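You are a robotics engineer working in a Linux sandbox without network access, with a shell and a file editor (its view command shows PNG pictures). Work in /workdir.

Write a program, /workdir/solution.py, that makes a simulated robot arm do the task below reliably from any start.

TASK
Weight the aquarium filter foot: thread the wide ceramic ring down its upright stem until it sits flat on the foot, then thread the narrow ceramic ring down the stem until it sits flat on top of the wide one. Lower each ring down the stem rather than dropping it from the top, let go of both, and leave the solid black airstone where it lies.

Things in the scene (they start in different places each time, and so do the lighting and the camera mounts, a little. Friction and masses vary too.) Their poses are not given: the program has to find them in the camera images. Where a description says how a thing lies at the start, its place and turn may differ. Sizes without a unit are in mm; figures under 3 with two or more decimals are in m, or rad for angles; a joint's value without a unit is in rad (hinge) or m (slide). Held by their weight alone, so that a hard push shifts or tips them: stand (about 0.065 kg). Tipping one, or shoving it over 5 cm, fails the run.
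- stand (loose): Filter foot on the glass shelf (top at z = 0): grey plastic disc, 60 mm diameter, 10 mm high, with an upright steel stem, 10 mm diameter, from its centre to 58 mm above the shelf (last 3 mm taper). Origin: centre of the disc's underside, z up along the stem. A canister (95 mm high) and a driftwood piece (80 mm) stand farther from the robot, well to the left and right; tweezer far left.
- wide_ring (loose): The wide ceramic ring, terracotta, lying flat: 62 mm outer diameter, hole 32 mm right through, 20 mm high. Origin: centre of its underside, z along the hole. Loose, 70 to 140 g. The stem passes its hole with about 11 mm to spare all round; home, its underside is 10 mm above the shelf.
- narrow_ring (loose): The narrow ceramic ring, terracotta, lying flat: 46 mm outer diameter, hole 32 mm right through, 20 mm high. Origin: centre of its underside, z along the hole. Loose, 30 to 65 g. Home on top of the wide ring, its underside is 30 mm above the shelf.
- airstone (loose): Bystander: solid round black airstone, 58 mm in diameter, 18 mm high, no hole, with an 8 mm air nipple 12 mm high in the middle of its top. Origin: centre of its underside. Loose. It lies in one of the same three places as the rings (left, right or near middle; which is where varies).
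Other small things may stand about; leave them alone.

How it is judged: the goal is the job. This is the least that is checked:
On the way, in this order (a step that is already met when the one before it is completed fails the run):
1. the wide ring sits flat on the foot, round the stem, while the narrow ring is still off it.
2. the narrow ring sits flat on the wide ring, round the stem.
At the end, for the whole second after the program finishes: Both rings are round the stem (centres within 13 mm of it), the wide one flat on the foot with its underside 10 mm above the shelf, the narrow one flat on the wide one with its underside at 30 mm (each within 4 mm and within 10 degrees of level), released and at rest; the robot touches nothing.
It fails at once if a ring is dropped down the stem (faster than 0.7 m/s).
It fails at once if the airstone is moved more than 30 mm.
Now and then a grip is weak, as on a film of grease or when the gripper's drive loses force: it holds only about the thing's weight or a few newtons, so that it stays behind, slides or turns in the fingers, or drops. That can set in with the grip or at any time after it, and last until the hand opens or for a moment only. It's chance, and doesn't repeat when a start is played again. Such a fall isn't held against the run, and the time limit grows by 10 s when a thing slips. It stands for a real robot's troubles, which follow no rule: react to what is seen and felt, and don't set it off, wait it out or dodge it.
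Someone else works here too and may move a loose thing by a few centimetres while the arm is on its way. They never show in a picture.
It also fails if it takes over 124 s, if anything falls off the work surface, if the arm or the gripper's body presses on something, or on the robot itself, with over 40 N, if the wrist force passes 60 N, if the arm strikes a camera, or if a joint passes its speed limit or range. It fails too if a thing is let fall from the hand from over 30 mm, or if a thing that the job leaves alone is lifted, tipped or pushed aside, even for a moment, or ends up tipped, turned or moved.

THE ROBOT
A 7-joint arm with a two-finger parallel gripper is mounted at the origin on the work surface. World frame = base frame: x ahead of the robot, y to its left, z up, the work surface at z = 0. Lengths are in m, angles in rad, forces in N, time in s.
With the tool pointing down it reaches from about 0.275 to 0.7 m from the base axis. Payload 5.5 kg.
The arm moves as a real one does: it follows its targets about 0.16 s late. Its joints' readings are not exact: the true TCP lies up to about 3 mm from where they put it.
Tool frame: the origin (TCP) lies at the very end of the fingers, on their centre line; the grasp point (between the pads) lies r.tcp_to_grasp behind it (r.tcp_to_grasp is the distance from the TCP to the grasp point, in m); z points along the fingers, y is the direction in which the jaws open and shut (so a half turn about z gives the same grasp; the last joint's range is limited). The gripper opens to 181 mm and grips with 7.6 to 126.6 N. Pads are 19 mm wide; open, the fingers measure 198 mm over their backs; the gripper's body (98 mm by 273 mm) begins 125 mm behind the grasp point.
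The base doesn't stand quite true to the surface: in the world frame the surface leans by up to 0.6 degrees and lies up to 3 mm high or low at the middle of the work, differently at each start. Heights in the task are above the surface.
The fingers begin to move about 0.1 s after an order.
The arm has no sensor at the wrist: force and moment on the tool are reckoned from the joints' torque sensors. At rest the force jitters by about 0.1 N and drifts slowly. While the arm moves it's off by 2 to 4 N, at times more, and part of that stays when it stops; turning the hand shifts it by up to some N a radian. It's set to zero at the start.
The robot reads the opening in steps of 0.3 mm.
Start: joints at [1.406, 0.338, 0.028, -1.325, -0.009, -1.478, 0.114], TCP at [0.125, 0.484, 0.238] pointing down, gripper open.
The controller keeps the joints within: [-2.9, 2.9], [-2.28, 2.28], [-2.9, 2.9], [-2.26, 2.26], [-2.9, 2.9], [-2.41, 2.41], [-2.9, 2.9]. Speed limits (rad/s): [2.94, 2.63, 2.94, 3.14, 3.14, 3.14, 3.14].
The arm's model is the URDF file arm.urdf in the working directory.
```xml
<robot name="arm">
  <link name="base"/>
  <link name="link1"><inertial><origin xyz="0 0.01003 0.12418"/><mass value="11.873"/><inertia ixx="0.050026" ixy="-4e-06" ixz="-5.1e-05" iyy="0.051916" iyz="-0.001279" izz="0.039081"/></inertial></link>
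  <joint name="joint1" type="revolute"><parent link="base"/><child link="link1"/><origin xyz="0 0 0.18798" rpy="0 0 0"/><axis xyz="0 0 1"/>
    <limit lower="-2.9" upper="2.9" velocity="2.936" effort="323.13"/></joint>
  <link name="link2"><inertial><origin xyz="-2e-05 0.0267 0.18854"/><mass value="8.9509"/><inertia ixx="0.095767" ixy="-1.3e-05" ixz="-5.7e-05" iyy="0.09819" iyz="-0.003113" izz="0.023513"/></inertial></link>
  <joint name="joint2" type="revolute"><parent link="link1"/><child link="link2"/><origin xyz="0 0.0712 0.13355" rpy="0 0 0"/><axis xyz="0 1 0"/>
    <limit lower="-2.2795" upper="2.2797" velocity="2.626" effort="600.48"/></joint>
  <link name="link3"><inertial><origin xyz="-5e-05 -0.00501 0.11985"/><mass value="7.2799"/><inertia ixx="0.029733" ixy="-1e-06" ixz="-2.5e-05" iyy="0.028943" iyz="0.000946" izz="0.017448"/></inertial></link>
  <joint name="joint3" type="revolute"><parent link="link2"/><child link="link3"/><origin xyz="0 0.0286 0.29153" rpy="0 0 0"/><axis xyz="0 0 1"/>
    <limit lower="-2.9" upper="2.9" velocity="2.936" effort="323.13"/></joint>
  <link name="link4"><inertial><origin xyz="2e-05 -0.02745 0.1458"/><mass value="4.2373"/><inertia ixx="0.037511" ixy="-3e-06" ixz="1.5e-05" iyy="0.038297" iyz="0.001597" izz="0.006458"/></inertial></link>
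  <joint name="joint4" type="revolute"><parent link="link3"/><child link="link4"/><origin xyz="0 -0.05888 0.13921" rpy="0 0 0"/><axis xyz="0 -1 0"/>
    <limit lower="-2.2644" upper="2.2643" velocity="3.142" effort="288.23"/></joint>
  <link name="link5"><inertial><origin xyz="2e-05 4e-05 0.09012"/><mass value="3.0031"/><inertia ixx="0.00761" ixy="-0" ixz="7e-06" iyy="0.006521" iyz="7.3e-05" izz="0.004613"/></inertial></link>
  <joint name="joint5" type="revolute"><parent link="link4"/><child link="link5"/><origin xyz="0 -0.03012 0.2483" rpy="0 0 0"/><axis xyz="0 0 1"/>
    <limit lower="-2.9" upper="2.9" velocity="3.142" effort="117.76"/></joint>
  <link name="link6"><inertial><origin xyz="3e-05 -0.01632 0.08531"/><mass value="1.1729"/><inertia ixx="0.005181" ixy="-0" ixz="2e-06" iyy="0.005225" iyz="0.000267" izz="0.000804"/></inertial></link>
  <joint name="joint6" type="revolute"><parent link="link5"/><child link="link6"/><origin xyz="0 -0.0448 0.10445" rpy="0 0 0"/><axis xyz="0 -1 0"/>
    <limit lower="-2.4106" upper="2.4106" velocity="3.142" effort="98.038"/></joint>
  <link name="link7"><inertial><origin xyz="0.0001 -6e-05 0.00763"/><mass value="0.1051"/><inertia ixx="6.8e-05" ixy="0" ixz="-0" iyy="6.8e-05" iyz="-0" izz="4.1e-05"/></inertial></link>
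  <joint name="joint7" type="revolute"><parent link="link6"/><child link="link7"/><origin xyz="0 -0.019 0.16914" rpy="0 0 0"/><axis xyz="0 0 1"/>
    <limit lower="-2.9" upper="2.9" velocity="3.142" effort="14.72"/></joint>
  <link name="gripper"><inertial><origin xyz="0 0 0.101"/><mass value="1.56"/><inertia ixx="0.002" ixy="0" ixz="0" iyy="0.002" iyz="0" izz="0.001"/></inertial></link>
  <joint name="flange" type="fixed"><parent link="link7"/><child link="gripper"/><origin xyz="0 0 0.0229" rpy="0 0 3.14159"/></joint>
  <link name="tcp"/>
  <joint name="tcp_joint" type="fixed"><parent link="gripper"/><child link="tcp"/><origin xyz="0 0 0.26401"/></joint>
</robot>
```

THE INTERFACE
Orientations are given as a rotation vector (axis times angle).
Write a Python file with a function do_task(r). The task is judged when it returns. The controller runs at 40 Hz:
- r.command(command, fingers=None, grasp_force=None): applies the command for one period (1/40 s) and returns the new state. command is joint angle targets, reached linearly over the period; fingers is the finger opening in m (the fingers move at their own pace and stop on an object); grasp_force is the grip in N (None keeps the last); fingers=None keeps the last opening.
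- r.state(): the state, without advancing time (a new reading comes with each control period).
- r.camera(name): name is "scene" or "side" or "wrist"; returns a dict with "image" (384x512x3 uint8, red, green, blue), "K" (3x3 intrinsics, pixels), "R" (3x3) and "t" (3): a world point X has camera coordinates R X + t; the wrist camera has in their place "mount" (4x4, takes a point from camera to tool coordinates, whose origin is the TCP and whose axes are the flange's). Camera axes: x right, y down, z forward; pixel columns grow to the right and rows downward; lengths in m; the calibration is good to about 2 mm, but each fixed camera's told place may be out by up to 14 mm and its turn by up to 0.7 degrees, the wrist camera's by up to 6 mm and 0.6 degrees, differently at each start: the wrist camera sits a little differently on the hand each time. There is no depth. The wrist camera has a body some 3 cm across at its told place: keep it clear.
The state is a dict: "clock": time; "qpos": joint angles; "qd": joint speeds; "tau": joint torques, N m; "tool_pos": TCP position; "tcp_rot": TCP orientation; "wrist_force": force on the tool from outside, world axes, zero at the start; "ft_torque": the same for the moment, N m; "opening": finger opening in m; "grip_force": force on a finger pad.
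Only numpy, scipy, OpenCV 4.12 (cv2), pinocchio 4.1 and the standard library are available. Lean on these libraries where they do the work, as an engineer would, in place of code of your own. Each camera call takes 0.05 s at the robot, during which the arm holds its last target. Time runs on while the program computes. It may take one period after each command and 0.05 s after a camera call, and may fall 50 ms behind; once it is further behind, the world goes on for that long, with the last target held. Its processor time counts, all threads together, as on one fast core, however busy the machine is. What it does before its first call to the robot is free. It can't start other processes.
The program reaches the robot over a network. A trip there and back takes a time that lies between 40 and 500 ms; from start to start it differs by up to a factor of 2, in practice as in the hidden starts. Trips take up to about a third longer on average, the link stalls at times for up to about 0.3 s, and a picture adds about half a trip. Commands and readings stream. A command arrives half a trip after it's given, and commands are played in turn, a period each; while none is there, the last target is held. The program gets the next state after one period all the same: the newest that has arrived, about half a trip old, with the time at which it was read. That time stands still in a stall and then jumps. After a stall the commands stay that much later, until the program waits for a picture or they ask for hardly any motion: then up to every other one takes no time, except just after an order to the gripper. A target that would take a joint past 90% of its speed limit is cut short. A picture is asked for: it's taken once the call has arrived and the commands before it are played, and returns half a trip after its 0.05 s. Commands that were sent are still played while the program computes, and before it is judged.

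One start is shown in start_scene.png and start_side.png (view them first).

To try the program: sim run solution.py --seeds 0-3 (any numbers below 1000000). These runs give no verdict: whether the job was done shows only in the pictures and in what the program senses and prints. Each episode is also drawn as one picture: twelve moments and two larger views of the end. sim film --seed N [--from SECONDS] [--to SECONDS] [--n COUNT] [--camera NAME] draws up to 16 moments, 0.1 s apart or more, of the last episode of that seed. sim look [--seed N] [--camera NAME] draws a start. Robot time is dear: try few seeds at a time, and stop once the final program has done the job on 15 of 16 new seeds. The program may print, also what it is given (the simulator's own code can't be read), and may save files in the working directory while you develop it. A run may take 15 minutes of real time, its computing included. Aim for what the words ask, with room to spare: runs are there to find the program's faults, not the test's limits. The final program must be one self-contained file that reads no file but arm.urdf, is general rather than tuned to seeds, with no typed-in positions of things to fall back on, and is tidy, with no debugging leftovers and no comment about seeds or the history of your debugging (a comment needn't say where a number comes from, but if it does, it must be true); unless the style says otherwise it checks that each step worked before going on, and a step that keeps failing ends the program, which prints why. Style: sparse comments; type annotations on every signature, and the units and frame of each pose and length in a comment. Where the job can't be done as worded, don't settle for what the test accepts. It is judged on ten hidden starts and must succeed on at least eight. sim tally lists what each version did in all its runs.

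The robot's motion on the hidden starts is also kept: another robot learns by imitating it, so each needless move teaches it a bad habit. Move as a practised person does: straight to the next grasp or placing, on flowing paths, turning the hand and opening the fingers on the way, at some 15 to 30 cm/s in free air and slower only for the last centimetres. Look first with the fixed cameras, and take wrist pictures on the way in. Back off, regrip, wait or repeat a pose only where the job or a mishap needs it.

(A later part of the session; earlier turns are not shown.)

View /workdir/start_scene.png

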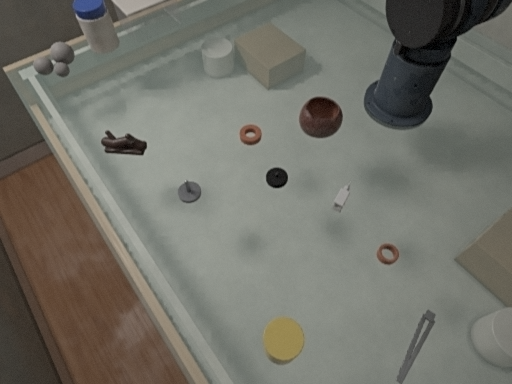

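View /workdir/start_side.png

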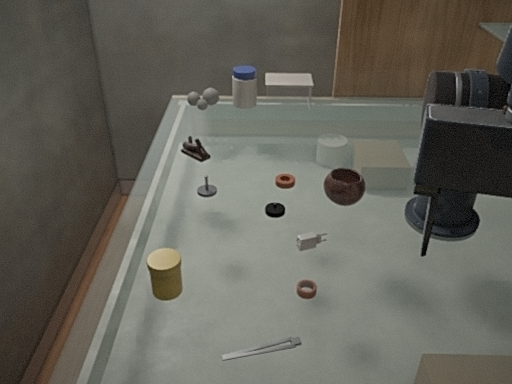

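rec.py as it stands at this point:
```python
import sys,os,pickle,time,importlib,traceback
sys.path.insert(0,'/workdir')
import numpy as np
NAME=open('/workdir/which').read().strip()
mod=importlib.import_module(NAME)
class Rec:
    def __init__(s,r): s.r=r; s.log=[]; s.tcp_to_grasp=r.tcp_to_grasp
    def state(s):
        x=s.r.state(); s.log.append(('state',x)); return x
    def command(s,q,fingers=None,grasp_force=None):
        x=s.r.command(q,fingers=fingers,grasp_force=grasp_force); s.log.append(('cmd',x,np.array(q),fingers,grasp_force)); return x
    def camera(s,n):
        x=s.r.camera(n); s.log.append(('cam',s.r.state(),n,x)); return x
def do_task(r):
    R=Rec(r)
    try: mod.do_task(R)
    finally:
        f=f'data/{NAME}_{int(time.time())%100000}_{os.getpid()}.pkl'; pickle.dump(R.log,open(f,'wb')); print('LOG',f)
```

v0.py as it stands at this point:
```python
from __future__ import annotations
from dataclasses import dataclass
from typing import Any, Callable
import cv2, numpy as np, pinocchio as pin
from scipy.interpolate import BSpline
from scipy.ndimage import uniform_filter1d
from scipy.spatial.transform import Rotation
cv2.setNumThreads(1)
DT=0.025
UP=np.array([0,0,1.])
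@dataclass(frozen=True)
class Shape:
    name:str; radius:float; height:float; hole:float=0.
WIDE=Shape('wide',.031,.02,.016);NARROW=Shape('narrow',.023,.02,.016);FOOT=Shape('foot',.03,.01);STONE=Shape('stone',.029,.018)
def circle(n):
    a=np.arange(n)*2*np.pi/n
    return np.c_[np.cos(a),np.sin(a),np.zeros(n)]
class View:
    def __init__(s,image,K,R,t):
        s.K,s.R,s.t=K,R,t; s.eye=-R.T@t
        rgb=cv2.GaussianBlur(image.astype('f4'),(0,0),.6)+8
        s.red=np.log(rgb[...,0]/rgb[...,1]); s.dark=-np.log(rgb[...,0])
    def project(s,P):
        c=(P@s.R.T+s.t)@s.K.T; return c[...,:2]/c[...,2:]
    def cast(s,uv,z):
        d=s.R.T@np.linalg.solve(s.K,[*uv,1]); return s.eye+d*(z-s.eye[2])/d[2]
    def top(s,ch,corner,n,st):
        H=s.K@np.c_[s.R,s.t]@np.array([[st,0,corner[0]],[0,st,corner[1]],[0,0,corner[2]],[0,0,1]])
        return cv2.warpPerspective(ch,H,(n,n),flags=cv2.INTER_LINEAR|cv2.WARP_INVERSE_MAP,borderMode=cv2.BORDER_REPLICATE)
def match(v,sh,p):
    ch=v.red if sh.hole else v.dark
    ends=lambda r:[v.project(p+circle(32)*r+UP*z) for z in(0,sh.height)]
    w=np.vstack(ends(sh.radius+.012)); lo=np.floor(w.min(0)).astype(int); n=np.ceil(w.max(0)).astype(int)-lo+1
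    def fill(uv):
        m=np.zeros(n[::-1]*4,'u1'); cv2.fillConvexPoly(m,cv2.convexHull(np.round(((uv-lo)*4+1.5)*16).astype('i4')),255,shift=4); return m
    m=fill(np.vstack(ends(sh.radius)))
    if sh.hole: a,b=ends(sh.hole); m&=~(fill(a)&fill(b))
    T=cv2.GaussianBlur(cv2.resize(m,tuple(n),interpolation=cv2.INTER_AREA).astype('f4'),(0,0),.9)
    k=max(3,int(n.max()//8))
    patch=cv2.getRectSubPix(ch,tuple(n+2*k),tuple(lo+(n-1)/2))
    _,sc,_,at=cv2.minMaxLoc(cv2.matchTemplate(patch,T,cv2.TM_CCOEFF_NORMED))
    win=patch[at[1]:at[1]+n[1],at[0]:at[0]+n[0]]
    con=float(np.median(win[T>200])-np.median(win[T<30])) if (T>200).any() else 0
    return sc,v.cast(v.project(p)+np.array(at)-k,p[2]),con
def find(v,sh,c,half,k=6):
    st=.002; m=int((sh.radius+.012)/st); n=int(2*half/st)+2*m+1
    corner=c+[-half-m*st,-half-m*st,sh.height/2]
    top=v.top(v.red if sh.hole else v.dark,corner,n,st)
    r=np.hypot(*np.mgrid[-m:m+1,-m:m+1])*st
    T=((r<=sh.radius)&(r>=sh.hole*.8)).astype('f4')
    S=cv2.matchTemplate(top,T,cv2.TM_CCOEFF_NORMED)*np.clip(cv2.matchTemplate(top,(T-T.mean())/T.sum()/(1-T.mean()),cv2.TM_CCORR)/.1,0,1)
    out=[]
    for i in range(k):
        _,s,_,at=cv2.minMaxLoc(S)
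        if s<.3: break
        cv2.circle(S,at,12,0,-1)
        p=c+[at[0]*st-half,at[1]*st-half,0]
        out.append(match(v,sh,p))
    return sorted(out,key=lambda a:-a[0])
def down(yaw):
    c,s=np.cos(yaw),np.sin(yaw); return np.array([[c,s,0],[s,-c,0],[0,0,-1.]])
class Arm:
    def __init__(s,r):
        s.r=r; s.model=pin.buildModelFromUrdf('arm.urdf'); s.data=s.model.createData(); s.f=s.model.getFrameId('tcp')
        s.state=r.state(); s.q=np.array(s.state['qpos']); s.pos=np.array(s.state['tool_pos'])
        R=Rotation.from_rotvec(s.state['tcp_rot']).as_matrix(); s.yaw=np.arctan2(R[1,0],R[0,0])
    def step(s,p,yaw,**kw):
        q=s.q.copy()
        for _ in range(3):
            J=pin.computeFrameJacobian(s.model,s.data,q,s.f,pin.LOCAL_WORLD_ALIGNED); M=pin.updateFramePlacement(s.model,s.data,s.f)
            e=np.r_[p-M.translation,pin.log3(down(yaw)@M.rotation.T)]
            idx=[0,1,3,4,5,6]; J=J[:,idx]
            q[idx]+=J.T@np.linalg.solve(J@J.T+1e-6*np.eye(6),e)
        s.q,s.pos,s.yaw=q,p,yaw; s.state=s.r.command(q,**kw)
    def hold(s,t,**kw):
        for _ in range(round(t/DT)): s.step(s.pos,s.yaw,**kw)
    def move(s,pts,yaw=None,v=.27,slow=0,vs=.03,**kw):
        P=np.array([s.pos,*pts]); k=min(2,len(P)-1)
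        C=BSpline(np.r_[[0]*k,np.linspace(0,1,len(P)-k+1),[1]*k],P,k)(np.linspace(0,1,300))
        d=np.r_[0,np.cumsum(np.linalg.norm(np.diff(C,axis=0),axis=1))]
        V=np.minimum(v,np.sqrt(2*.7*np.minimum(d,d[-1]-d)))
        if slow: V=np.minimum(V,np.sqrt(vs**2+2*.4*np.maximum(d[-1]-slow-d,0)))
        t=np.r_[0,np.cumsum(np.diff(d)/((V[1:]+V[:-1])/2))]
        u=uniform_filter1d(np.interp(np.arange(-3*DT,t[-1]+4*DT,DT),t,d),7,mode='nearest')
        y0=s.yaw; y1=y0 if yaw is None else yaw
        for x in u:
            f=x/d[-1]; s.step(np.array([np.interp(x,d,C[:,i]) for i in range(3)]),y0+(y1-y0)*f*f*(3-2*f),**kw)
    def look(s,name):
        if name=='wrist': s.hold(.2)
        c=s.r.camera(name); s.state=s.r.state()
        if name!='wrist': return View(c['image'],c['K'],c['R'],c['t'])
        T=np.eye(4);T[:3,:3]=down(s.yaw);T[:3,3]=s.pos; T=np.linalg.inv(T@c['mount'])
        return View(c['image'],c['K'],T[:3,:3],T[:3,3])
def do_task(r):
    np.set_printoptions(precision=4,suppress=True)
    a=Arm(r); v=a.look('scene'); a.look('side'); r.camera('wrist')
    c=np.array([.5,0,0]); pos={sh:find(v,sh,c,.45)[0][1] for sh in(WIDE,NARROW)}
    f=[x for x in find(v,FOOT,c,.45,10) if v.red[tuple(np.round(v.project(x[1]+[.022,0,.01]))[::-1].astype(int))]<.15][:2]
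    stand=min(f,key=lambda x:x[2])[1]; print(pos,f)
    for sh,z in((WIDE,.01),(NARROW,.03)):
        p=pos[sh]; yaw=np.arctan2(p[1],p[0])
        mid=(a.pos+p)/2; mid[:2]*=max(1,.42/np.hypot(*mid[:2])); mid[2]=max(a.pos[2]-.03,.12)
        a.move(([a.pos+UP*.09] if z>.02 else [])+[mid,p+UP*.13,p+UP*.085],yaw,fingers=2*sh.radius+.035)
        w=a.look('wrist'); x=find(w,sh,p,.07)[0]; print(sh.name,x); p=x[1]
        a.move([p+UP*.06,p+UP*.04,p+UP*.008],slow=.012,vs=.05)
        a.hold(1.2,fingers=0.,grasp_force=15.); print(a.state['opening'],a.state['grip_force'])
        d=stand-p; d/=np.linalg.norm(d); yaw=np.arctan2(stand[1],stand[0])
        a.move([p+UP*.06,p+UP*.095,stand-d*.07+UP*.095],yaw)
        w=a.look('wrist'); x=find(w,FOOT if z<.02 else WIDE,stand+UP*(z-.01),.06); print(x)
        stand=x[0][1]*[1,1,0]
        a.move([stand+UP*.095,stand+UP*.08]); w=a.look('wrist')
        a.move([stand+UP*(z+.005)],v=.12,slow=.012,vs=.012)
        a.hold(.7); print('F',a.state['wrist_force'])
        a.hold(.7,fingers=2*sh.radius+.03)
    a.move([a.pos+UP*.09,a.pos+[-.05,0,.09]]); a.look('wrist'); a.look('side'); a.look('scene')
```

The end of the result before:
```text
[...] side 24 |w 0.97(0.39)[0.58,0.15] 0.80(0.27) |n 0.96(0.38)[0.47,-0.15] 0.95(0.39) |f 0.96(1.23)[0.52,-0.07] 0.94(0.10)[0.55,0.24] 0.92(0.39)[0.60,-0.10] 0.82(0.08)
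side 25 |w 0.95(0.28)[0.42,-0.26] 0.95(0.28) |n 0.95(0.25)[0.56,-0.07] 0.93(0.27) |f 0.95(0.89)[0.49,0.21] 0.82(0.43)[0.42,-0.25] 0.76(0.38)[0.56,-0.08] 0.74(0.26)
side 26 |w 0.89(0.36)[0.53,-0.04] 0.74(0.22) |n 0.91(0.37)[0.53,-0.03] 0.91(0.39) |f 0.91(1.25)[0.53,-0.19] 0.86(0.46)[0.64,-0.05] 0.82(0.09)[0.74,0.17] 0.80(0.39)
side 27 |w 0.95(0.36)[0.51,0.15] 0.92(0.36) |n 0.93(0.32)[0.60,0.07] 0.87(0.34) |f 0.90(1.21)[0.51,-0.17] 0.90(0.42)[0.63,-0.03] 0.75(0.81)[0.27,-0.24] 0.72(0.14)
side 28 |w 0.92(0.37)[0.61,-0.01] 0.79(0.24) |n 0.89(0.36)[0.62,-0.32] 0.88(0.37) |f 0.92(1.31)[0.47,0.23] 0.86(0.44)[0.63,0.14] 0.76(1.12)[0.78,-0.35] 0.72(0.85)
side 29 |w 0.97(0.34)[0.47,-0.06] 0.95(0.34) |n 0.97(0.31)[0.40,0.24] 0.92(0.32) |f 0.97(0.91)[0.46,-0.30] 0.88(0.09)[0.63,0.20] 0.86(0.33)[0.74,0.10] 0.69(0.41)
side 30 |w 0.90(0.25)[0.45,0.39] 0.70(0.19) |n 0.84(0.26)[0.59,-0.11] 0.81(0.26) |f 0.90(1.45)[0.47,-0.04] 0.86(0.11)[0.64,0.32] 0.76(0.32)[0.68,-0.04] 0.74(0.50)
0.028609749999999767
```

```bash
cd /workdir; sed -i 's/pos={sh:find(v,sh,c,.45)\[0\]\[1\] for sh in(WIDE,NARROW)}/pos={WIDE:find(v,WIDE,c,.45)[0][1]}; pos[NARROW]=[x[1] for x in find(v,NARROW,c,.45) if np.linalg.norm(x[1]-pos[WIDE])>.04][0]/; s/astype(int))\]<.15\]/astype(int))]<.15 and x[2]>.18]/' v0.py; echo v0 > which; time sim run rec.py --seeds 1-2
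```

```text
seed 1: ran (32.92 s)
  peaks (forces smoothed over 0.04 s; joint_speed as a share of its limit): {'wrist_N': 16.3, 'joint_speed': 0.34}
  printed:
    {Shape(name='wide', radius=0.031, height=0.02, hole=0.016): array([0.496, 0.22 , 0.   ]), Shape(name='narrow', radius=0.023, height=0.02, hole=0.016): array([0.454, 0.098, 0.   ])} [(0.9432803988456726, array([0.6764, 0.1515, 0.    ]), 0.5505423545837402), (0.9417410492897034, array([ 0.48 , -0.244,  0.   ]), 1.5089836120605469)]
    wide (0.9677290320396423, array([0.484, 0.222, 0.   ]), 0.31770285964012146)
    0.06232 15.000560608968954
    [(0.9474744200706482, array([0.6695, 0.1518, 0.    ]), 0.6312193870544434)]
    F [-6.5232  2.8947 14.5661]
    narrow (0.958419919013977, array([0.4403, 0.1008, 0.    ]), 0.25525012612342834)
    0.045904 15.001449091141694
    [(0.9146836400032043, array([0.6735, 0.1558, 0.02  ]), 0.2677342891693115)]
    F [-3.7133  0.9844  8.4305]
    LOG data/v0_13967_7398.pkl
seed 2: ran (32.19 s)
  peaks (forces smoothed over 0.04 s; joint_speed as a share of its limit): {'wrist_N': 33.19, 'joint_speed': 0.32}; upsets: ['wide_ring was moved 19 mm at 4.8 s']
  printed:
    {Shape(name='wide', radius=0.031, height=0.02, hole=0.016): array([ 0.458, -0.194,  0.   ]), Shape(name='narrow', radius=0.023, height=0.02, hole=0.016): array([0.472, 0.114, 0.   ])} [(0.9407044053077698, array([0.484, 0.234, 0.   ]), 1.3635337352752686), (0.9243262410163879, array([ 0.702, -0.028,  0.   ]), 0.468505859375)]
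    wide (0.9472097754478455, array([ 0.4671, -0.2245,  0.    ]), 0.36097508668899536)
    0.06080000000000001 14.86919626187344
    [(0.9260818362236023, array([ 0.7051, -0.0433,  0.    ]), 0.5340814590454102), (0.6610918045043945, array([0.7464, 0.0425, 0.    ]), 0.12464237213134766), (0.5914528369903564, array([ 0.7064, -0.0553,  0.    ]), 0.5087556838989258)]
    F [-4.3594  2.0974 30.1654]
    narrow (0.9523787498474121, array([0.4677, 0.1012, 0.    ]), 0.31679561734199524)
    0.044688000000000005 14.968776146415621
    [(0.8834078311920166, array([ 0.7102, -0.0433,  0.02  ]), 0.3846275508403778)]
    F [-9.1272 -0.5682 32.4852]
    LOG data/v0_13967_7399.pkl
seed 1 drawn, picture: /workdir/pics/film_4_1.png
seed 2 drawn, picture: /workdir/pics/film_4_2.png
2 run

real	0m20.240s
user	0m0.015s
sys	0m0.007s
```

```bash
cd /workdir; cat > show.py <<'E'
import sys,pickle,cv2,numpy as np
rows=[]
for f in sys.argv[1:]:
    L=pickle.load(open(f,'rb')); ims=[e[3]['image'][90:290,156:356,::-1] for e in L if e[0]=='cam' and e[2]=='wrist'][1:]
    rows+=[cv2.resize(i,None,fx=2.5,fy=2.5,interpolation=cv2.INTER_CUBIC) for i in ims]
    while len(rows)%4: rows.append(rows[0]*0)
cv2.imwrite('m.png',np.vstack([np.hstack(rows[k:k+4]) for k in range(0,len(rows),4)]))
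E
python3 show.py data/v0_*
```

View /workdir/m.png

View /workdir/pics/film_4_1.png

```bash
cd /workdir; cat > tr.py <<'E'
import sys,pickle,numpy as np,pinocchio as pin
np.set_printoptions(precision=1,suppress=True,linewidth=200)
m=pin.buildModelFromUrdf('arm.urdf');d=m.createData();f=m.getFrameId('tcp')
L=pickle.load(open(sys.argv[1],'rb'));a,b,k=map(float,sys.argv[2:5])
for i,e in enumerate(L):
    s=e[1]
    if not a<=s['clock']<=b: continue
    if e[0]=='cmd':
        if i%k: continue
        pin.framesForwardKinematics(m,d,e[2])
        print(i,f"{s['clock']:.3f}",d.oMf[f].translation*1e3,s['tool_pos']*1e3,s['wrist_force'],f"{s['opening']*1e3:.1f} {s['grip_force']:.1f}",e[3])
    elif e[0]=='cam': print(i,f"{s['clock']:.3f}",e[2],s['tool_pos']*1e3)
E
python3 tr.py data/v0_13967_7398.pkl 0 18 3
```

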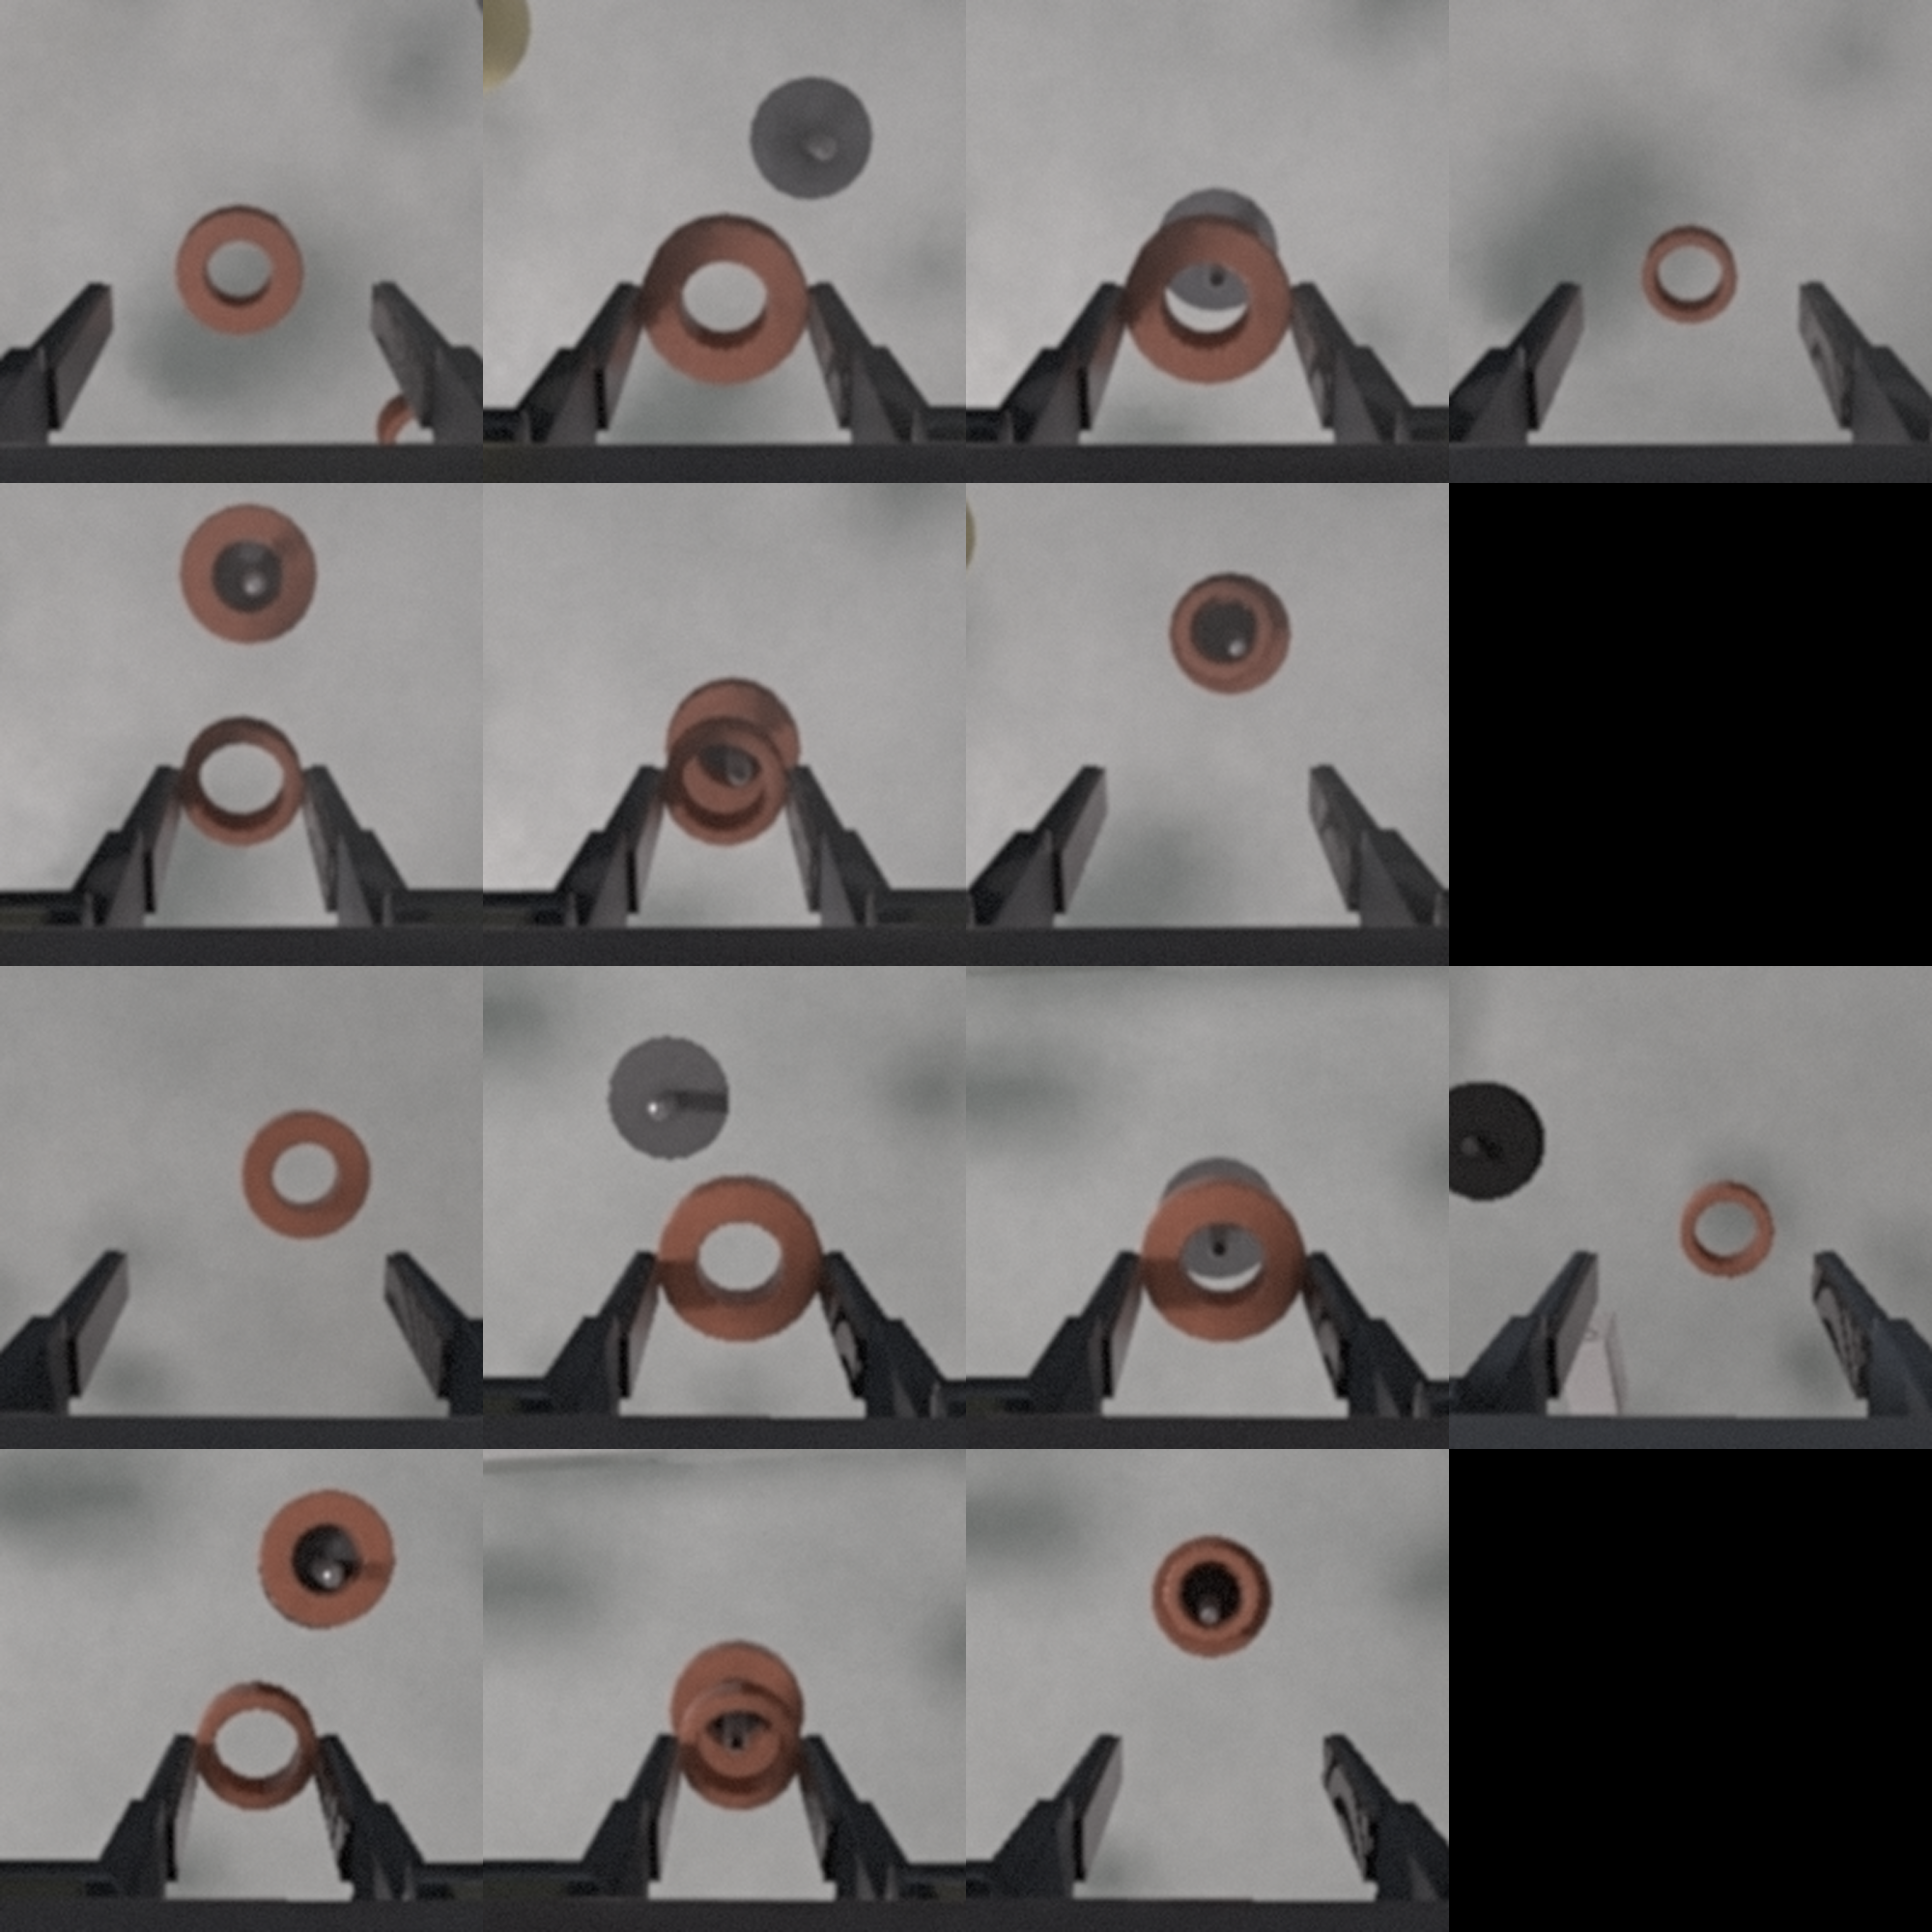

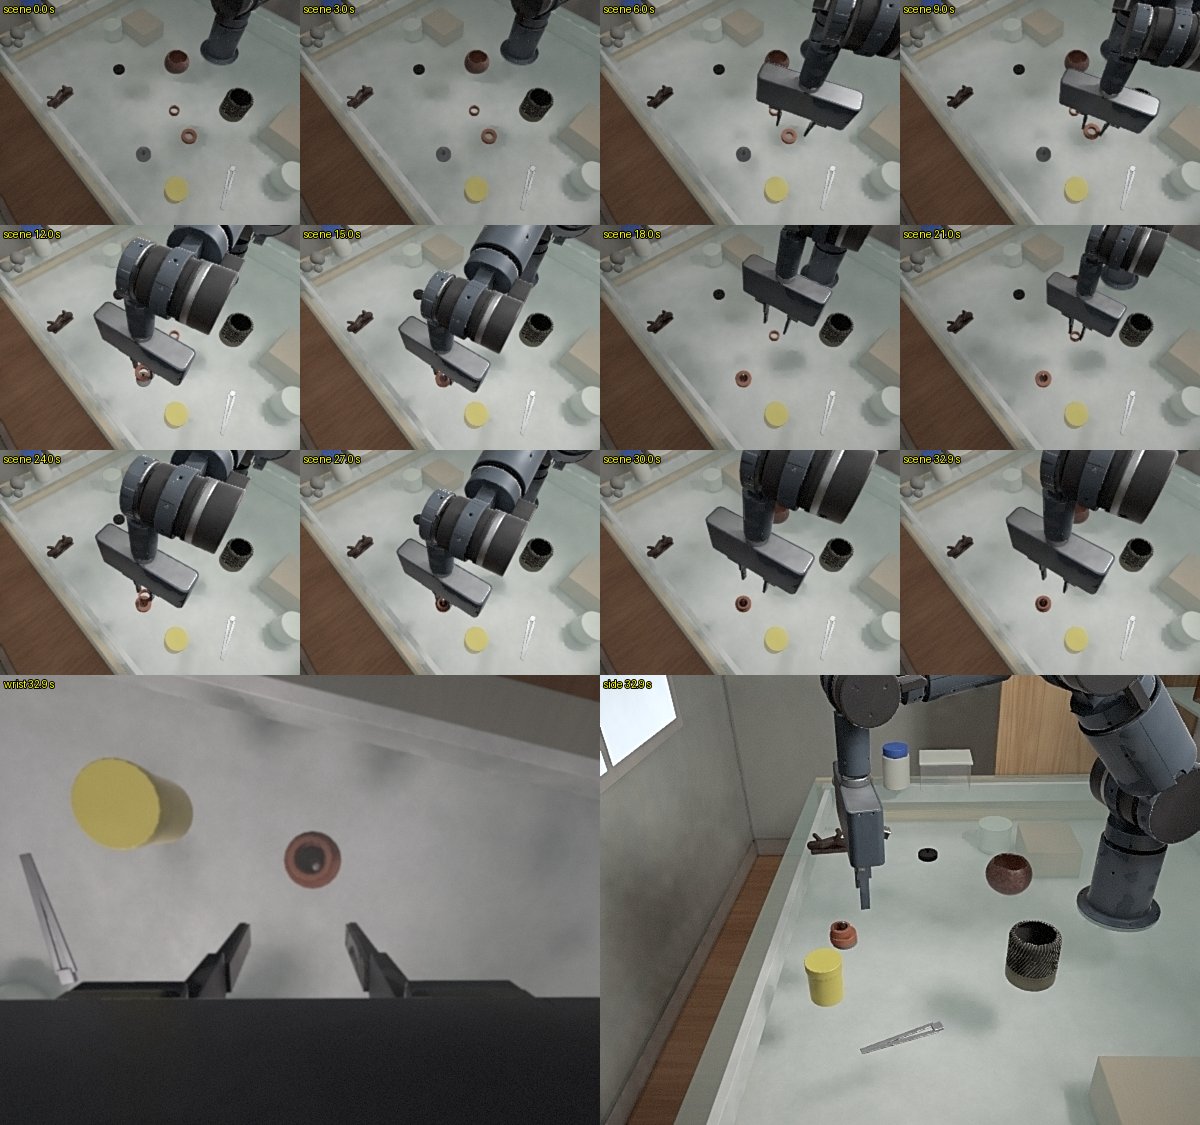

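```text
1 0.525 scene [124.4 484.  238. ]
3 1.375 side [124.4 484.  238.1]
5 2.167 wrist [124.4 484.  238.1]
6 2.167 [124.4 484.  238. ] [124.4 484.  238.1] [-0.1  0.   0.1] 180.9 0.0 0.097
9 2.167 [125.  483.6 238. ] [124.4 484.  238.1] [-0.1  0.   0.1] 180.9 0.0 0.097
12 2.192 [127.  482.2 237.6] [124.4 484.  238.1] [-0.1  0.   0.2] 180.9 0.0 0.097
15 2.267 [131.6 478.9 236.9] [124.4 484.  238.1] [-0.1 -0.   0.2] 180.9 0.0 0.097
18 2.342 [139.5 473.3 235.6] [124.4 484.  238.1] [-0.2  0.   0.1] 180.9 0.0 0.097
21 2.558 [150.6 465.4 233.7] [124.4 484.  238.1] [-0.1  0.1  0.1] 180.9 0.0 0.097
24 2.608 [164.7 455.4 231.3] [124.4 484.  238.1] [-0.1  0.1  0.1] 180.9 0.0 0.097
27 2.683 [180.5 444.2 228.4] [124.4 484.  238. ] [-0.1  0.1  0.1] 180.9 0.0 0.097
30 2.792 [196.8 432.6 225.4] [124.4 484.  238.1] [-0.1  0.1  0.1] 180.6 0.0 0.097
33 2.867 [213.1 421.  222.2] [124.4 484.  238. ] [-0.2  0.1  0.1] 170.5 0.0 0.097
36 2.942 [229.4 409.4 218.9] [124.8 483.8 237.9] [-1.3  0.5  0.5] 155.3 0.0 0.097
39 2.950 [245.7 397.9 215.4] [125.  483.7 237.9] [-1.5  0.7  0.7] 153.8 0.0 0.097
42 2.992 [261.9 386.3 211.8] [126.2 483.  237.3] [-1.4  1.   0.5] 144.7 0.0 0.097
45 3.067 [278.1 374.8 208. ] [130.6 479.6 235.9] [-1.4  2.6  1.6] 128.6 0.0 0.097
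48 3.142 [294.3 363.3 204. ] [138.3 473.9 234.5] [-0.7  4.1  0. ] 112.2 0.0 0.097
51 3.325 [310.4 351.8 199.7] [169.4 452.5 230.5] [-1.5  2.4  0.8] 97.3 0.0 0.097
54 3.392 [326.5 340.4 195.3] [183.4 442.7 228.3] [-1.1  1.5  1. ] 97.0 0.0 0.097
57 3.467 [342.6 329.  190.5] [199.5 431.3 225.4] [0.2 1.5 0.9] 97.0 0.0 0.097
60 3.542 [358.6 317.6 185.5] [215.9 419.7 222.4] [ 1.4  2.8 -2.3] 97.0 0.0 0.097
63 3.575 [374.5 306.3 180.1] [223.1 414.6 220.9] [1.3 3.  0.8] 97.0 0.0 0.097
66 3.650 [390.3 295.1 174.2] [239.4 403.  217.6] [-1.2  1.1 -0.1] 97.0 0.0 0.097
69 3.725 [406.  284.  167.8] [255.5 391.5 214.1] [ 0.   2.7 -1.5] 97.0 0.0 0.097
72 3.842 [421.4 273.  160.8] [279.7 374.4 209.3] [-1.7  2.3 -0.6] 97.0 0.0 0.097
75 3.917 [436.7 262.1 153.1] [295.6 363.6 207. ] [-0.7  1.4  1.1] 97.0 0.0 0.097
78 3.975 [451.6 251.6 144.4] [308.1 355.  204.7] [-2.2  0.9  0.2] 97.0 0.0 0.097
81 4.050 [465.9 241.4 134.3] [324.2 343.7 200.7] [-1.7  1.8 -0.2] 97.0 0.0 0.097
84 4.125 [478.5 232.4 122.9] [340.1 332.3 195.9] [-0.7  0.3 -0.1] 97.0 0.0 0.097
87 4.217 [487.9 225.8 111.1] [358.8 317.7 189. ] [-2.3  0.5 -1.4] 97.0 0.0 0.097
90 4.292 [493.3 221.9 100.2] [373.2 305.1 182.3] [-2.6  3.1  1.1] 97.0 0.0 0.097
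93 4.333 [495.5 220.4  91.8] [380.8 298.  178.2] [-4.   1.  -0.4] 97.0 0.0 0.097
96 4.392 [496. 220.  87.] [392.  288.6 172.7] [-3.3  0.6 -1.4] 97.0 0.0 0.097
99 4.467 [496.  220.   85.2] [407.3 277.9 166.2] [-2.7 -0.3 -0.2] 97.0 0.0 0.097
102 4.558 [496. 220.  85.] [426.1 265.1 157.4] [-1.8  2.1 -0.2] 97.0 0.0 0.097
105 4.633 [496. 220.  85.] [440.9 254.8 149.1] [-2.7  0.1  1.5] 97.0 0.0 None
108 4.708 [496. 220.  85.] [455.2 244.9 139.6] [-1.4  1.8 -1.1] 97.0 0.0 None
111 5.500 wrist [496.4 221.2  86.2]
114 5.542 [496. 220.  85.] [496.3 220.9  85.9] [-1.2  2.3  2.5] 97.0 0.0 None
117 5.617 [495.6 220.1  84.1] [496.2 220.5  85.5] [-2.2  2.2  2.5] 97.0 0.0 None
120 5.692 [494.1 220.3  81. ] [496.1 220.3  85.2] [-2.3  2.2  2.5] 97.0 0.0 None
123 5.817 [491.2 220.8  74.5] [496.  220.1  85.1] [-2.3  1.9  2.7] 97.0 0.0 None
126 5.892 [487.2 221.5  64.4] [496.  220.1  85.1] [-2.4  2.   2.6] 97.0 0.0 None
129 5.975 [484.1 222.   52.4] [496.  220.1  85.1] [-2.5  2.   2.7] 97.0 0.0 None
132 6.050 [484. 222.  41.] [496.  220.1  85. ] [-2.5  2.   2.7] 97.0 0.0 None
135 6.133 [484.  222.   31.8] [496.  220.1  85. ] [-2.5  2.   2.7] 97.0 0.0 None
138 6.208 [484.  222.   24.9] [495.9 220.1  85. ] [-2.6  2.1  2.8] 97.0 0.0 None
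141 6.283 [484.  222.   19.9] [496.  220.1  84.7] [-3.1  2.3  2.6] 97.0 0.0 None
144 6.300 [484.  222.   15.9] [496.  220.1  84.5] [-3.1  2.4  2.7] 97.0 0.0 None
147 6.325 [484.  222.   12.2] [496.  220.1  84. ] [-3.2  2.5  2.8] 97.0 0.0 None
150 6.400 [484.  222.    9.4] [495.5 219.5  81.3] [-3.7  1.9  3.7] 97.0 0.0 None
153 6.475 [484.  222.    8.1] [493.6 219.   75.4] [-0.3  0.8  1.4] 97.0 0.0 None
156 6.500 [484. 222.   8.] [492.5 219.   72.7] [-0.3  0.1  2.1] 97.0 0.0 0.0
159 6.575 [484. 222.   8.] [488.9 219.4  63.2] [-0.3  2.3  0.5] 97.0 0.0 0.0
162 6.650 [484. 222.   8.] [486.2 219.7  52.5] [-0.7  2.4  1.7] 97.0 0.0 0.0
165 6.867 [484. 222.   8.] [483.9 219.8  25.9] [-0.9  2.4 -0.1] 97.0 0.0 0.0
168 6.942 [484. 222.   8.] [483.9 220.4  20.4] [-0.   1.9  0.6] 97.0 0.0 0.0
171 7.017 [484. 222.   8.] [484.1 221.   16.3] [0.6 0.8 1.2] 97.0 0.0 0.0
174 7.108 [484. 222.   8.] [484.2 221.6  12.4] [-0.9  0.3  0.7] 97.0 0.0 0.0
177 7.183 [484. 222.   8.] [484.  221.7  10. ] [-1.8  0.2  0.3] 97.0 0.0 0.0
180 7.258 [484. 222.   8.] [483.9 221.8   8.7] [-1.9 -0.2  0.6] 94.5 0.0 0.0
183 7.292 [484. 222.   8.] [483.9 221.9   8.5] [-2.  -0.3  0.9] 89.7 0.0 0.0
186 7.367 [484. 222.   8.] [484.1 222.1   8.3] [-2.  -0.4  1.5] 75.1 0.0 0.0
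189 7.442 [484. 222.   8.] [484.2 222.1   8.3] [-2.8  0.1  1.8] 62.3 15.1 0.0
192 7.550 [484. 222.   8.] [484.2 222.1   8.3] [-2.7 -0.4  3.1] 62.3 15.0 0.0
195 7.625 [484. 222.   8.] [484.2 222.1   8.3] [-2.7 -0.3  3.6] 62.3 15.0 0.0
198 7.700 [484. 222.   8.] [484.2 222.1   8.3] [-2.7 -0.4  4. ] 62.3 15.0 0.0
201 7.775 [484. 222.   8.] [484.2 222.1   8.3] [-2.6 -0.3  4.5] 62.3 15.0 0.0
204 7.850 [484. 222.   8.] [484.2 222.1   8.3] [-2.6 -0.3  4.8] 62.3 15.0 None
207 7.925 [484.  222.    8.5] [484.2 222.1   8.3] [-2.6 -0.3  5. ] 62.3 15.0 None
210 8.000 [484.  222.   10.9] [484.2 222.1   8.3] [-2.5 -0.3  5.3] 62.3 15.0 None
213 8.083 [484.  222.   16.8] [484.2 222.1   8.3] [-2.5 -0.3  5.5] 62.3 15.0 None
216 8.158 [484.  222.   26.6] [484.2 222.1   8.3] [-2.5 -0.1  5.9] 62.3 15.0 None
219 8.233 [484.  222.   40.4] [484.2 222.1   8.2] [-2.2  0.9 14.9] 62.3 15.0 None
222 8.283 [484.  222.   57.8] [484.2 222.1   8.2] [-2.2  1.  16. ] 62.3 15.0 None
225 8.358 [484.  222.   77.4] [484.2 222.1   8.2] [-2.1  0.9 16. ] 62.3 15.0 None
228 8.433 [499.2 216.4  87.5] [484.2 222.1   8.2] [-2.1  1.  16. ] 62.3 15.0 None
231 8.517 [517.9 209.6  90.9] [484.2 222.1   8.2] [-2.2  1.  16.1] 62.3 15.0 None
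234 8.592 [536.9 202.6  92.8] [484.2 222.1   8.2] [-2.2  1.  16. ] 62.3 15.0 None
237 8.667 [555.7 195.7  93.9] [483.3 221.5   8.3] [1.  1.1 5.1] 62.3 15.0 None
240 8.692 [573.2 189.3  94.5] [481.7 220.6   8.5] [-2.2  0.3 -1.8] 62.3 15.0 None
243 8.767 [587.8 184.   94.8] [477.2 217.7  12.7] [-2.3  1.2 -4.3] 62.3 15.0 None
246 8.842 [598.7 180.   95. ] [478.  217.8  23.7] [-3.1 -0.2 -0.3] 62.3 15.0 None
249 8.967 [605.8 177.4  95. ] [482.1 219.8  42.9] [-2.6  1.3 -3.8] 62.3 15.0 None
252 9.042 [609.4 176.   95. ] [481.7 219.1  55.9] [-2.4  0.  -4.4] 62.3 15.0 None
255 9.117 [610.5 175.6  95. ] [486.1 219.6  71.5] [-6.  -0.5 -0.2] 62.3 15.0 None
258 9.192 [610.7 175.6  95. ] [499.7 218.5  85.2] [-3.9  1.9  2.1] 62.3 15.0 None
261 9.275 [610.7 175.6  95. ] [519.5 213.4  94.4] [-4.5  3.  -1.8] 62.3 15.0 None
264 9.350 [610.7 175.6  95. ] [537.4 206.7  96.9] [-3.4  2.2  0.5] 62.3 15.0 None
266 10.100 wrist [610.3 176.6  96.3]
270 10.175 [610.8 175.5  95. ] [610.5 176.2  96. ] [-3.9  0.7 -0.6] 62.3 15.0 None
273 10.250 [612.3 174.9  95. ] [610.5 175.9  95.6] [-3.9  0.6 -1.1] 62.3 15.0 None
276 10.325 [616.5 173.2  95. ] [610.6 175.7  95.3] [-3.8  0.5 -0.7] 62.3 15.0 None
279 10.400 [624.4 170.   94.8] [610.6 175.6  95.1] [-3.6  0.5 -0.6] 62.3 15.0 None
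282 10.483 [635.8 165.4  94.1] [610.7 175.5  95.1] [-3.5  0.7 -0.4] 62.3 15.0 None
285 10.558 [648.8 160.2  92.5] [610.7 175.5  95.1] [-3.5  0.8 -0.5] 62.3 15.0 None
288 10.633 [659.9 155.7  89.7] [610.7 175.4  95.1] [-3.4  0.8 -0.6] 62.3 15.0 None
291 10.733 [666.9 152.8  85.6] [610.7 175.4  95.1] [-3.4  0.7 -0.6] 62.3 15.0 None
294 10.808 [669.3 151.9  81.8] [611.  175.3  95.2] [-3.4  0.7 -0.6] 62.3 15.0 None
297 10.892 [669.5 151.8  80.2] [612.7 174.7  95.6] [-3.   1.3 -0.7] 62.3 15.0 None
300 10.967 [669.5 151.8  80. ] [616.7 173.5  96.1] [-3.1  1.6 -0.8] 62.3 15.0 None
303 11.033 [669.5 151.8  80. ] [621.  171.9  95.8] [-2.8  2.5 -1.6] 62.3 15.0 None
306 11.092 [669.5 151.8  80. ] [626.1 169.7  95.7] [-4.2  2.4 -1.8] 62.3 15.0 None
309 11.975 wrist [668.7 151.7  79.6]
312 12.033 [669.5 151.8  80. ] [668.7 151.7  79.7] [-1.7 -0.5 -1.4] 62.3 15.0 None
315 12.108 [669.5 151.8  79.1] [668.8 151.6  79.7] [-1.9 -0.6 -1.3] 62.3 15.0 None
318 12.183 [669.5 151.8  75.6] [668.8 151.6  79.7] [-1.8 -0.5 -1.4] 62.3 15.0 None
321 12.242 [669.5 151.8  68.9] [668.8 151.6  79.7] [-1.8 -0.5 -1.3] 62.3 15.0 None
324 12.317 [669.5 151.8  60.3] [668.8 151.6  79.7] [-1.9 -0.5 -1.2] 62.3 15.0 None
327 12.392 [669.5 151.8  51.3] [668.8 151.6  79.7] [-1.8 -0.6 -1.3] 62.3 15.0 None
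330 12.508 [669.5 151.8  42.8] [668.8 151.6  79.7] [-1.9 -0.5 -1. ] 62.3 15.0 None
333 12.583 [669.5 151.8  35.6] [668.8 151.5  79.7] [-1.9 -0.4 -1.1] 62.3 15.0 None
336 12.633 [669.5 151.8  30.6] [668.9 151.6  79.7] [-2.4 -0.5 -0.8] 62.3 15.0 None
339 12.708 [669.5 151.8  27.8] [669.8 151.9  79.7] [-2.7 -0.3 -0.7] 62.3 15.0 None
342 12.783 [669.5 151.8  26.4] [672.  152.5  79.7] [-4.6 -0.2 -1.2] 62.3 15.0 None
345 12.883 [669.5 151.8  25.5] [675.3 153.6  77.2] [-1.8  0.6  0.8] 62.3 15.0 None
348 12.958 [669.5 151.8  24.6] [674.2 153.3  69.9] [-1.   1.   0.1] 62.3 15.0 None
351 13.025 [669.5 151.8  23.7] [671.7 152.7  62.4] [-2.7 -0.8  0.5] 62.3 15.0 None
354 13.100 [669.5 151.8  22.8] [670.8 152.5  55.1] [-2.8  0.8 -0. ] 62.3 15.0 None
357 13.175 [669.5 151.8  21.9] [670.7 152.7  47.7] [-3.3 -0.1  0.2] 62.3 15.0 None
360 13.217 [669.5 151.8  21. ] [670.3 152.6  43.4] [-3.5  0.6  0.7] 62.3 15.0 None
363 13.292 [669.5 151.8  20.1] [669.6 152.3  36.4] [-1.6  1.5 -0. ] 62.3 15.0 None
366 13.367 [669.5 151.8  19.2] [669.1 152.1  31.2] [-1.3  0.8 -0. ] 62.3 15.0 None
369 13.475 [669.5 151.8  18.3] [669.2 152.2  27.4] [-1.3  1.6  1. ] 62.3 15.0 None
372 13.550 [669.5 151.8  17.4] [669.5 152.3  26.3] [-1.1  1.8  1.1] 62.3 15.0 None
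375 13.592 [669.5 151.8  16.5] [669.7 152.3  25.9] [-1.3  1.1  0.9] 62.3 15.0 None
378 13.625 [669.5 151.8  15.6] [669.7 152.4  25.6] [-1.5  1.3  0.7] 62.3 15.0 None
381 13.700 [669.5 151.8  15.1] [669.8 152.4  24.7] [-1.5  1.5  0.6] 62.3 15.0 None
384 13.775 [669.5 151.8  15. ] [669.7 152.4  23.7] [-1.   1.9 -0.2] 62.3 15.0 None
387 13.908 [669.5 151.8  15. ] [669.6 152.1  21.8] [-1.8  2.2 -1. ] 62.3 15.0 None
390 13.983 [669.5 151.8  15. ] [669.6 151.9  20.8] [-1.8  2.4 -0.8] 62.3 15.0 None
393 14.050 [669.5 151.8  15. ] [669.6 151.8  20. ] [-1.7  2.2 -0.4] 62.3 15.0 None
396 14.125 [669.5 151.8  15. ] [669.6 151.8  19.1] [-2.   2.4 -0.4] 62.3 15.0 None
399 14.200 [669.5 151.8  15. ] [669.6 151.8  18.2] [-1.4  2.5 -0.3] 62.3 15.0 None
402 14.275 [669.5 151.8  15. ] [669.5 151.8  17.3] [-1.9  2.5 -0.2] 62.3 15.0 None
405 14.350 [669.5 151.8  15. ] [669.5 151.8  16.4] [-3.4  3.2  8.2] 62.3 15.0 None
408 14.417 [669.5 151.8  15. ] [669.6 151.9  16.3] [-6.8  3.2 17. ] 62.3 15.0 None
411 14.492 [669.5 151.8  15. ] [669.8 151.8  16.3] [-6.8  3.4 15.5] 62.3 15.0 None
414 14.567 [669.5 151.8  15. ] [670.2 151.7  16.3] [-6.4  2.7 13.9] 62.3 15.0 0.092
417 14.675 [669.5 151.8  15. ] [670.3 151.7  16.3] [-6.3  2.6 13.6] 62.3 15.0 0.092
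420 14.750 [669.5 151.8  15. ] [670.3 151.7  16.3] [-6.2  2.4 13.6] 62.3 15.0 0.092
423 14.792 [669.5 151.8  15. ] [670.3 151.7  16.3] [-6.3  2.4 13.6] 62.3 15.0 0.092
426 14.867 [669.5 151.8  15. ] [670.3 151.7  16.3] [-6.3  2.5 13.5] 62.3 15.0 0.092
429 14.942 [669.5 151.8  15. ] [670.3 151.7  16.3] [-6.3  2.6 13.5] 62.3 15.0 0.092
432 15.067 [669.5 151.8  15. ] [670.3 151.7  16.3] [-6.3  2.5 13.5] 62.3 15.0 0.092
435 15.142 [669.5 151.8  15. ] [670.3 151.7  16.3] [-6.3  2.5 13.6] 62.3 15.0 0.092
438 15.192 [669.5 151.8  15. ] [670.4 151.8  16.1] [-2.7  2.3 -0.1] 64.8 0.0 0.092
441 15.267 [669.5 151.8  15. ] [669.9 151.6  15.4] [-2.6  2.8 -0.6] 77.5 0.0 0.081
444 15.342 [669.5 151.8  15.6] [669.5 151.5  14.8] [-2.3  2.3 -0.8] 88.8 0.0 0.081
447 15.425 [669.5 151.8  18. ] [669.5 151.5  14.7] [-2.1  2.3 -0.5] 91.5 0.0 0.081
450 15.500 [669.4 151.8  23.8] [669.5 151.5  14.7] [-2.1  2.1 -0.5] 91.8 0.0 0.081
453 15.533 [668.9 151.6  33.6] [669.5 151.5  14.7] [-2.1  2.2 -0.6] 91.8 0.0 0.081
456 15.642 [667.4 151.3  47.3] [669.5 151.5  14.7] [-2.2  2.2 -0.5] 92.1 0.0 0.081
459 15.717 [664.  150.4  64.3] [669.5 151.5  14.7] [-2.1  2.2 -0.6] 92.1 0.0 0.081
462 15.758 [657.  148.7  82.6] [669.5 151.5  14.7] [-2.2  2.2 -0.5] 92.1 0.0 0.081
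465 15.833 [645.3 145.7  98.6] [669.5 151.5  14.7] [-2.2  2.2 -0.5] 92.1 0.0 0.081
468 15.908 [628.6 141.6 109.2] [669.5 151.5  14.7] [-2.3  2.3 -0.6] 84.8 0.0 0.081
471 15.983 [609.5 136.8 113.4] [669.5 151.5  14.7] [-2.3  2.2 -0.6] 81.8 0.0 0.081
474 16.058 [590.  131.9 115.9] [668.6 151.2  14.7] [-0.9  1.9 -0.5] 81.2 0.0 0.081
477 16.133 [570.5 127.1 118.3] [664.3 149.8  16. ] [-2.1  0.1 -3. ] 81.2 0.0 0.081
480 16.175 [550.9 122.2 120.6] [663.4 149.5  19.2] [-2.9  0.8 -3. ] 80.9 0.0 0.081
483 16.250 [531.4 117.3 122.7] [663.9 149.4  30.3] [-3.2  1.5 -2.1] 80.9 0.0 0.081
486 16.325 [511.8 112.4 124.6] [663.9 149.2  46.1] [-1.1  2.1 -1.7] 80.9 0.0 0.081
489 16.492 [492.3 107.6 125.3] [656.5 146.5  86.3] [-0.2  2.   0.3] 80.9 0.0 0.081
492 16.567 [474.2 103.  121.3] [642.7 142.2  99.8] [-2.3  0.6  0.4] 80.9 0.0 0.081
495 16.642 [461.5  99.9 111.6] [625.1 136.9 108.7] [-2.1  2.6  1.1] 80.9 0.0 0.081
498 16.717 [455.9  98.5 100.3] [606.6 131.6 114.6] [-2.8  0.4  1.3] 80.9 0.0 0.081
501 16.783 [454.3  98.1  91.7] [589.5 127.  118.3] [-1.3 -1.1 -0.2] 80.9 0.0 0.081
504 16.858 [454.   98.   86.9] [570.2 121.8 121.3] [-1.   3.3 -0. ] 80.9 0.0 0.081
507 16.933 [454.   98.   85.2] [550.7 117.  123.7] [-2.5  1.6  0.2] 80.9 0.0 0.081
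510 16.942 [454.  98.  85.] [548.5 116.5 123.9] [-2.2  1.3 -0.1] 80.9 0.0 0.081
513 16.942 [454.  98.  85.] [548.5 116.5 123.9] [-2.2  1.3 -0.1] 80.9 0.0 None
516 17.008 [454.  98.  85.] [531.1 112.3 125.7] [-2.2  0.4  0.3] 80.9 0.0 None
```

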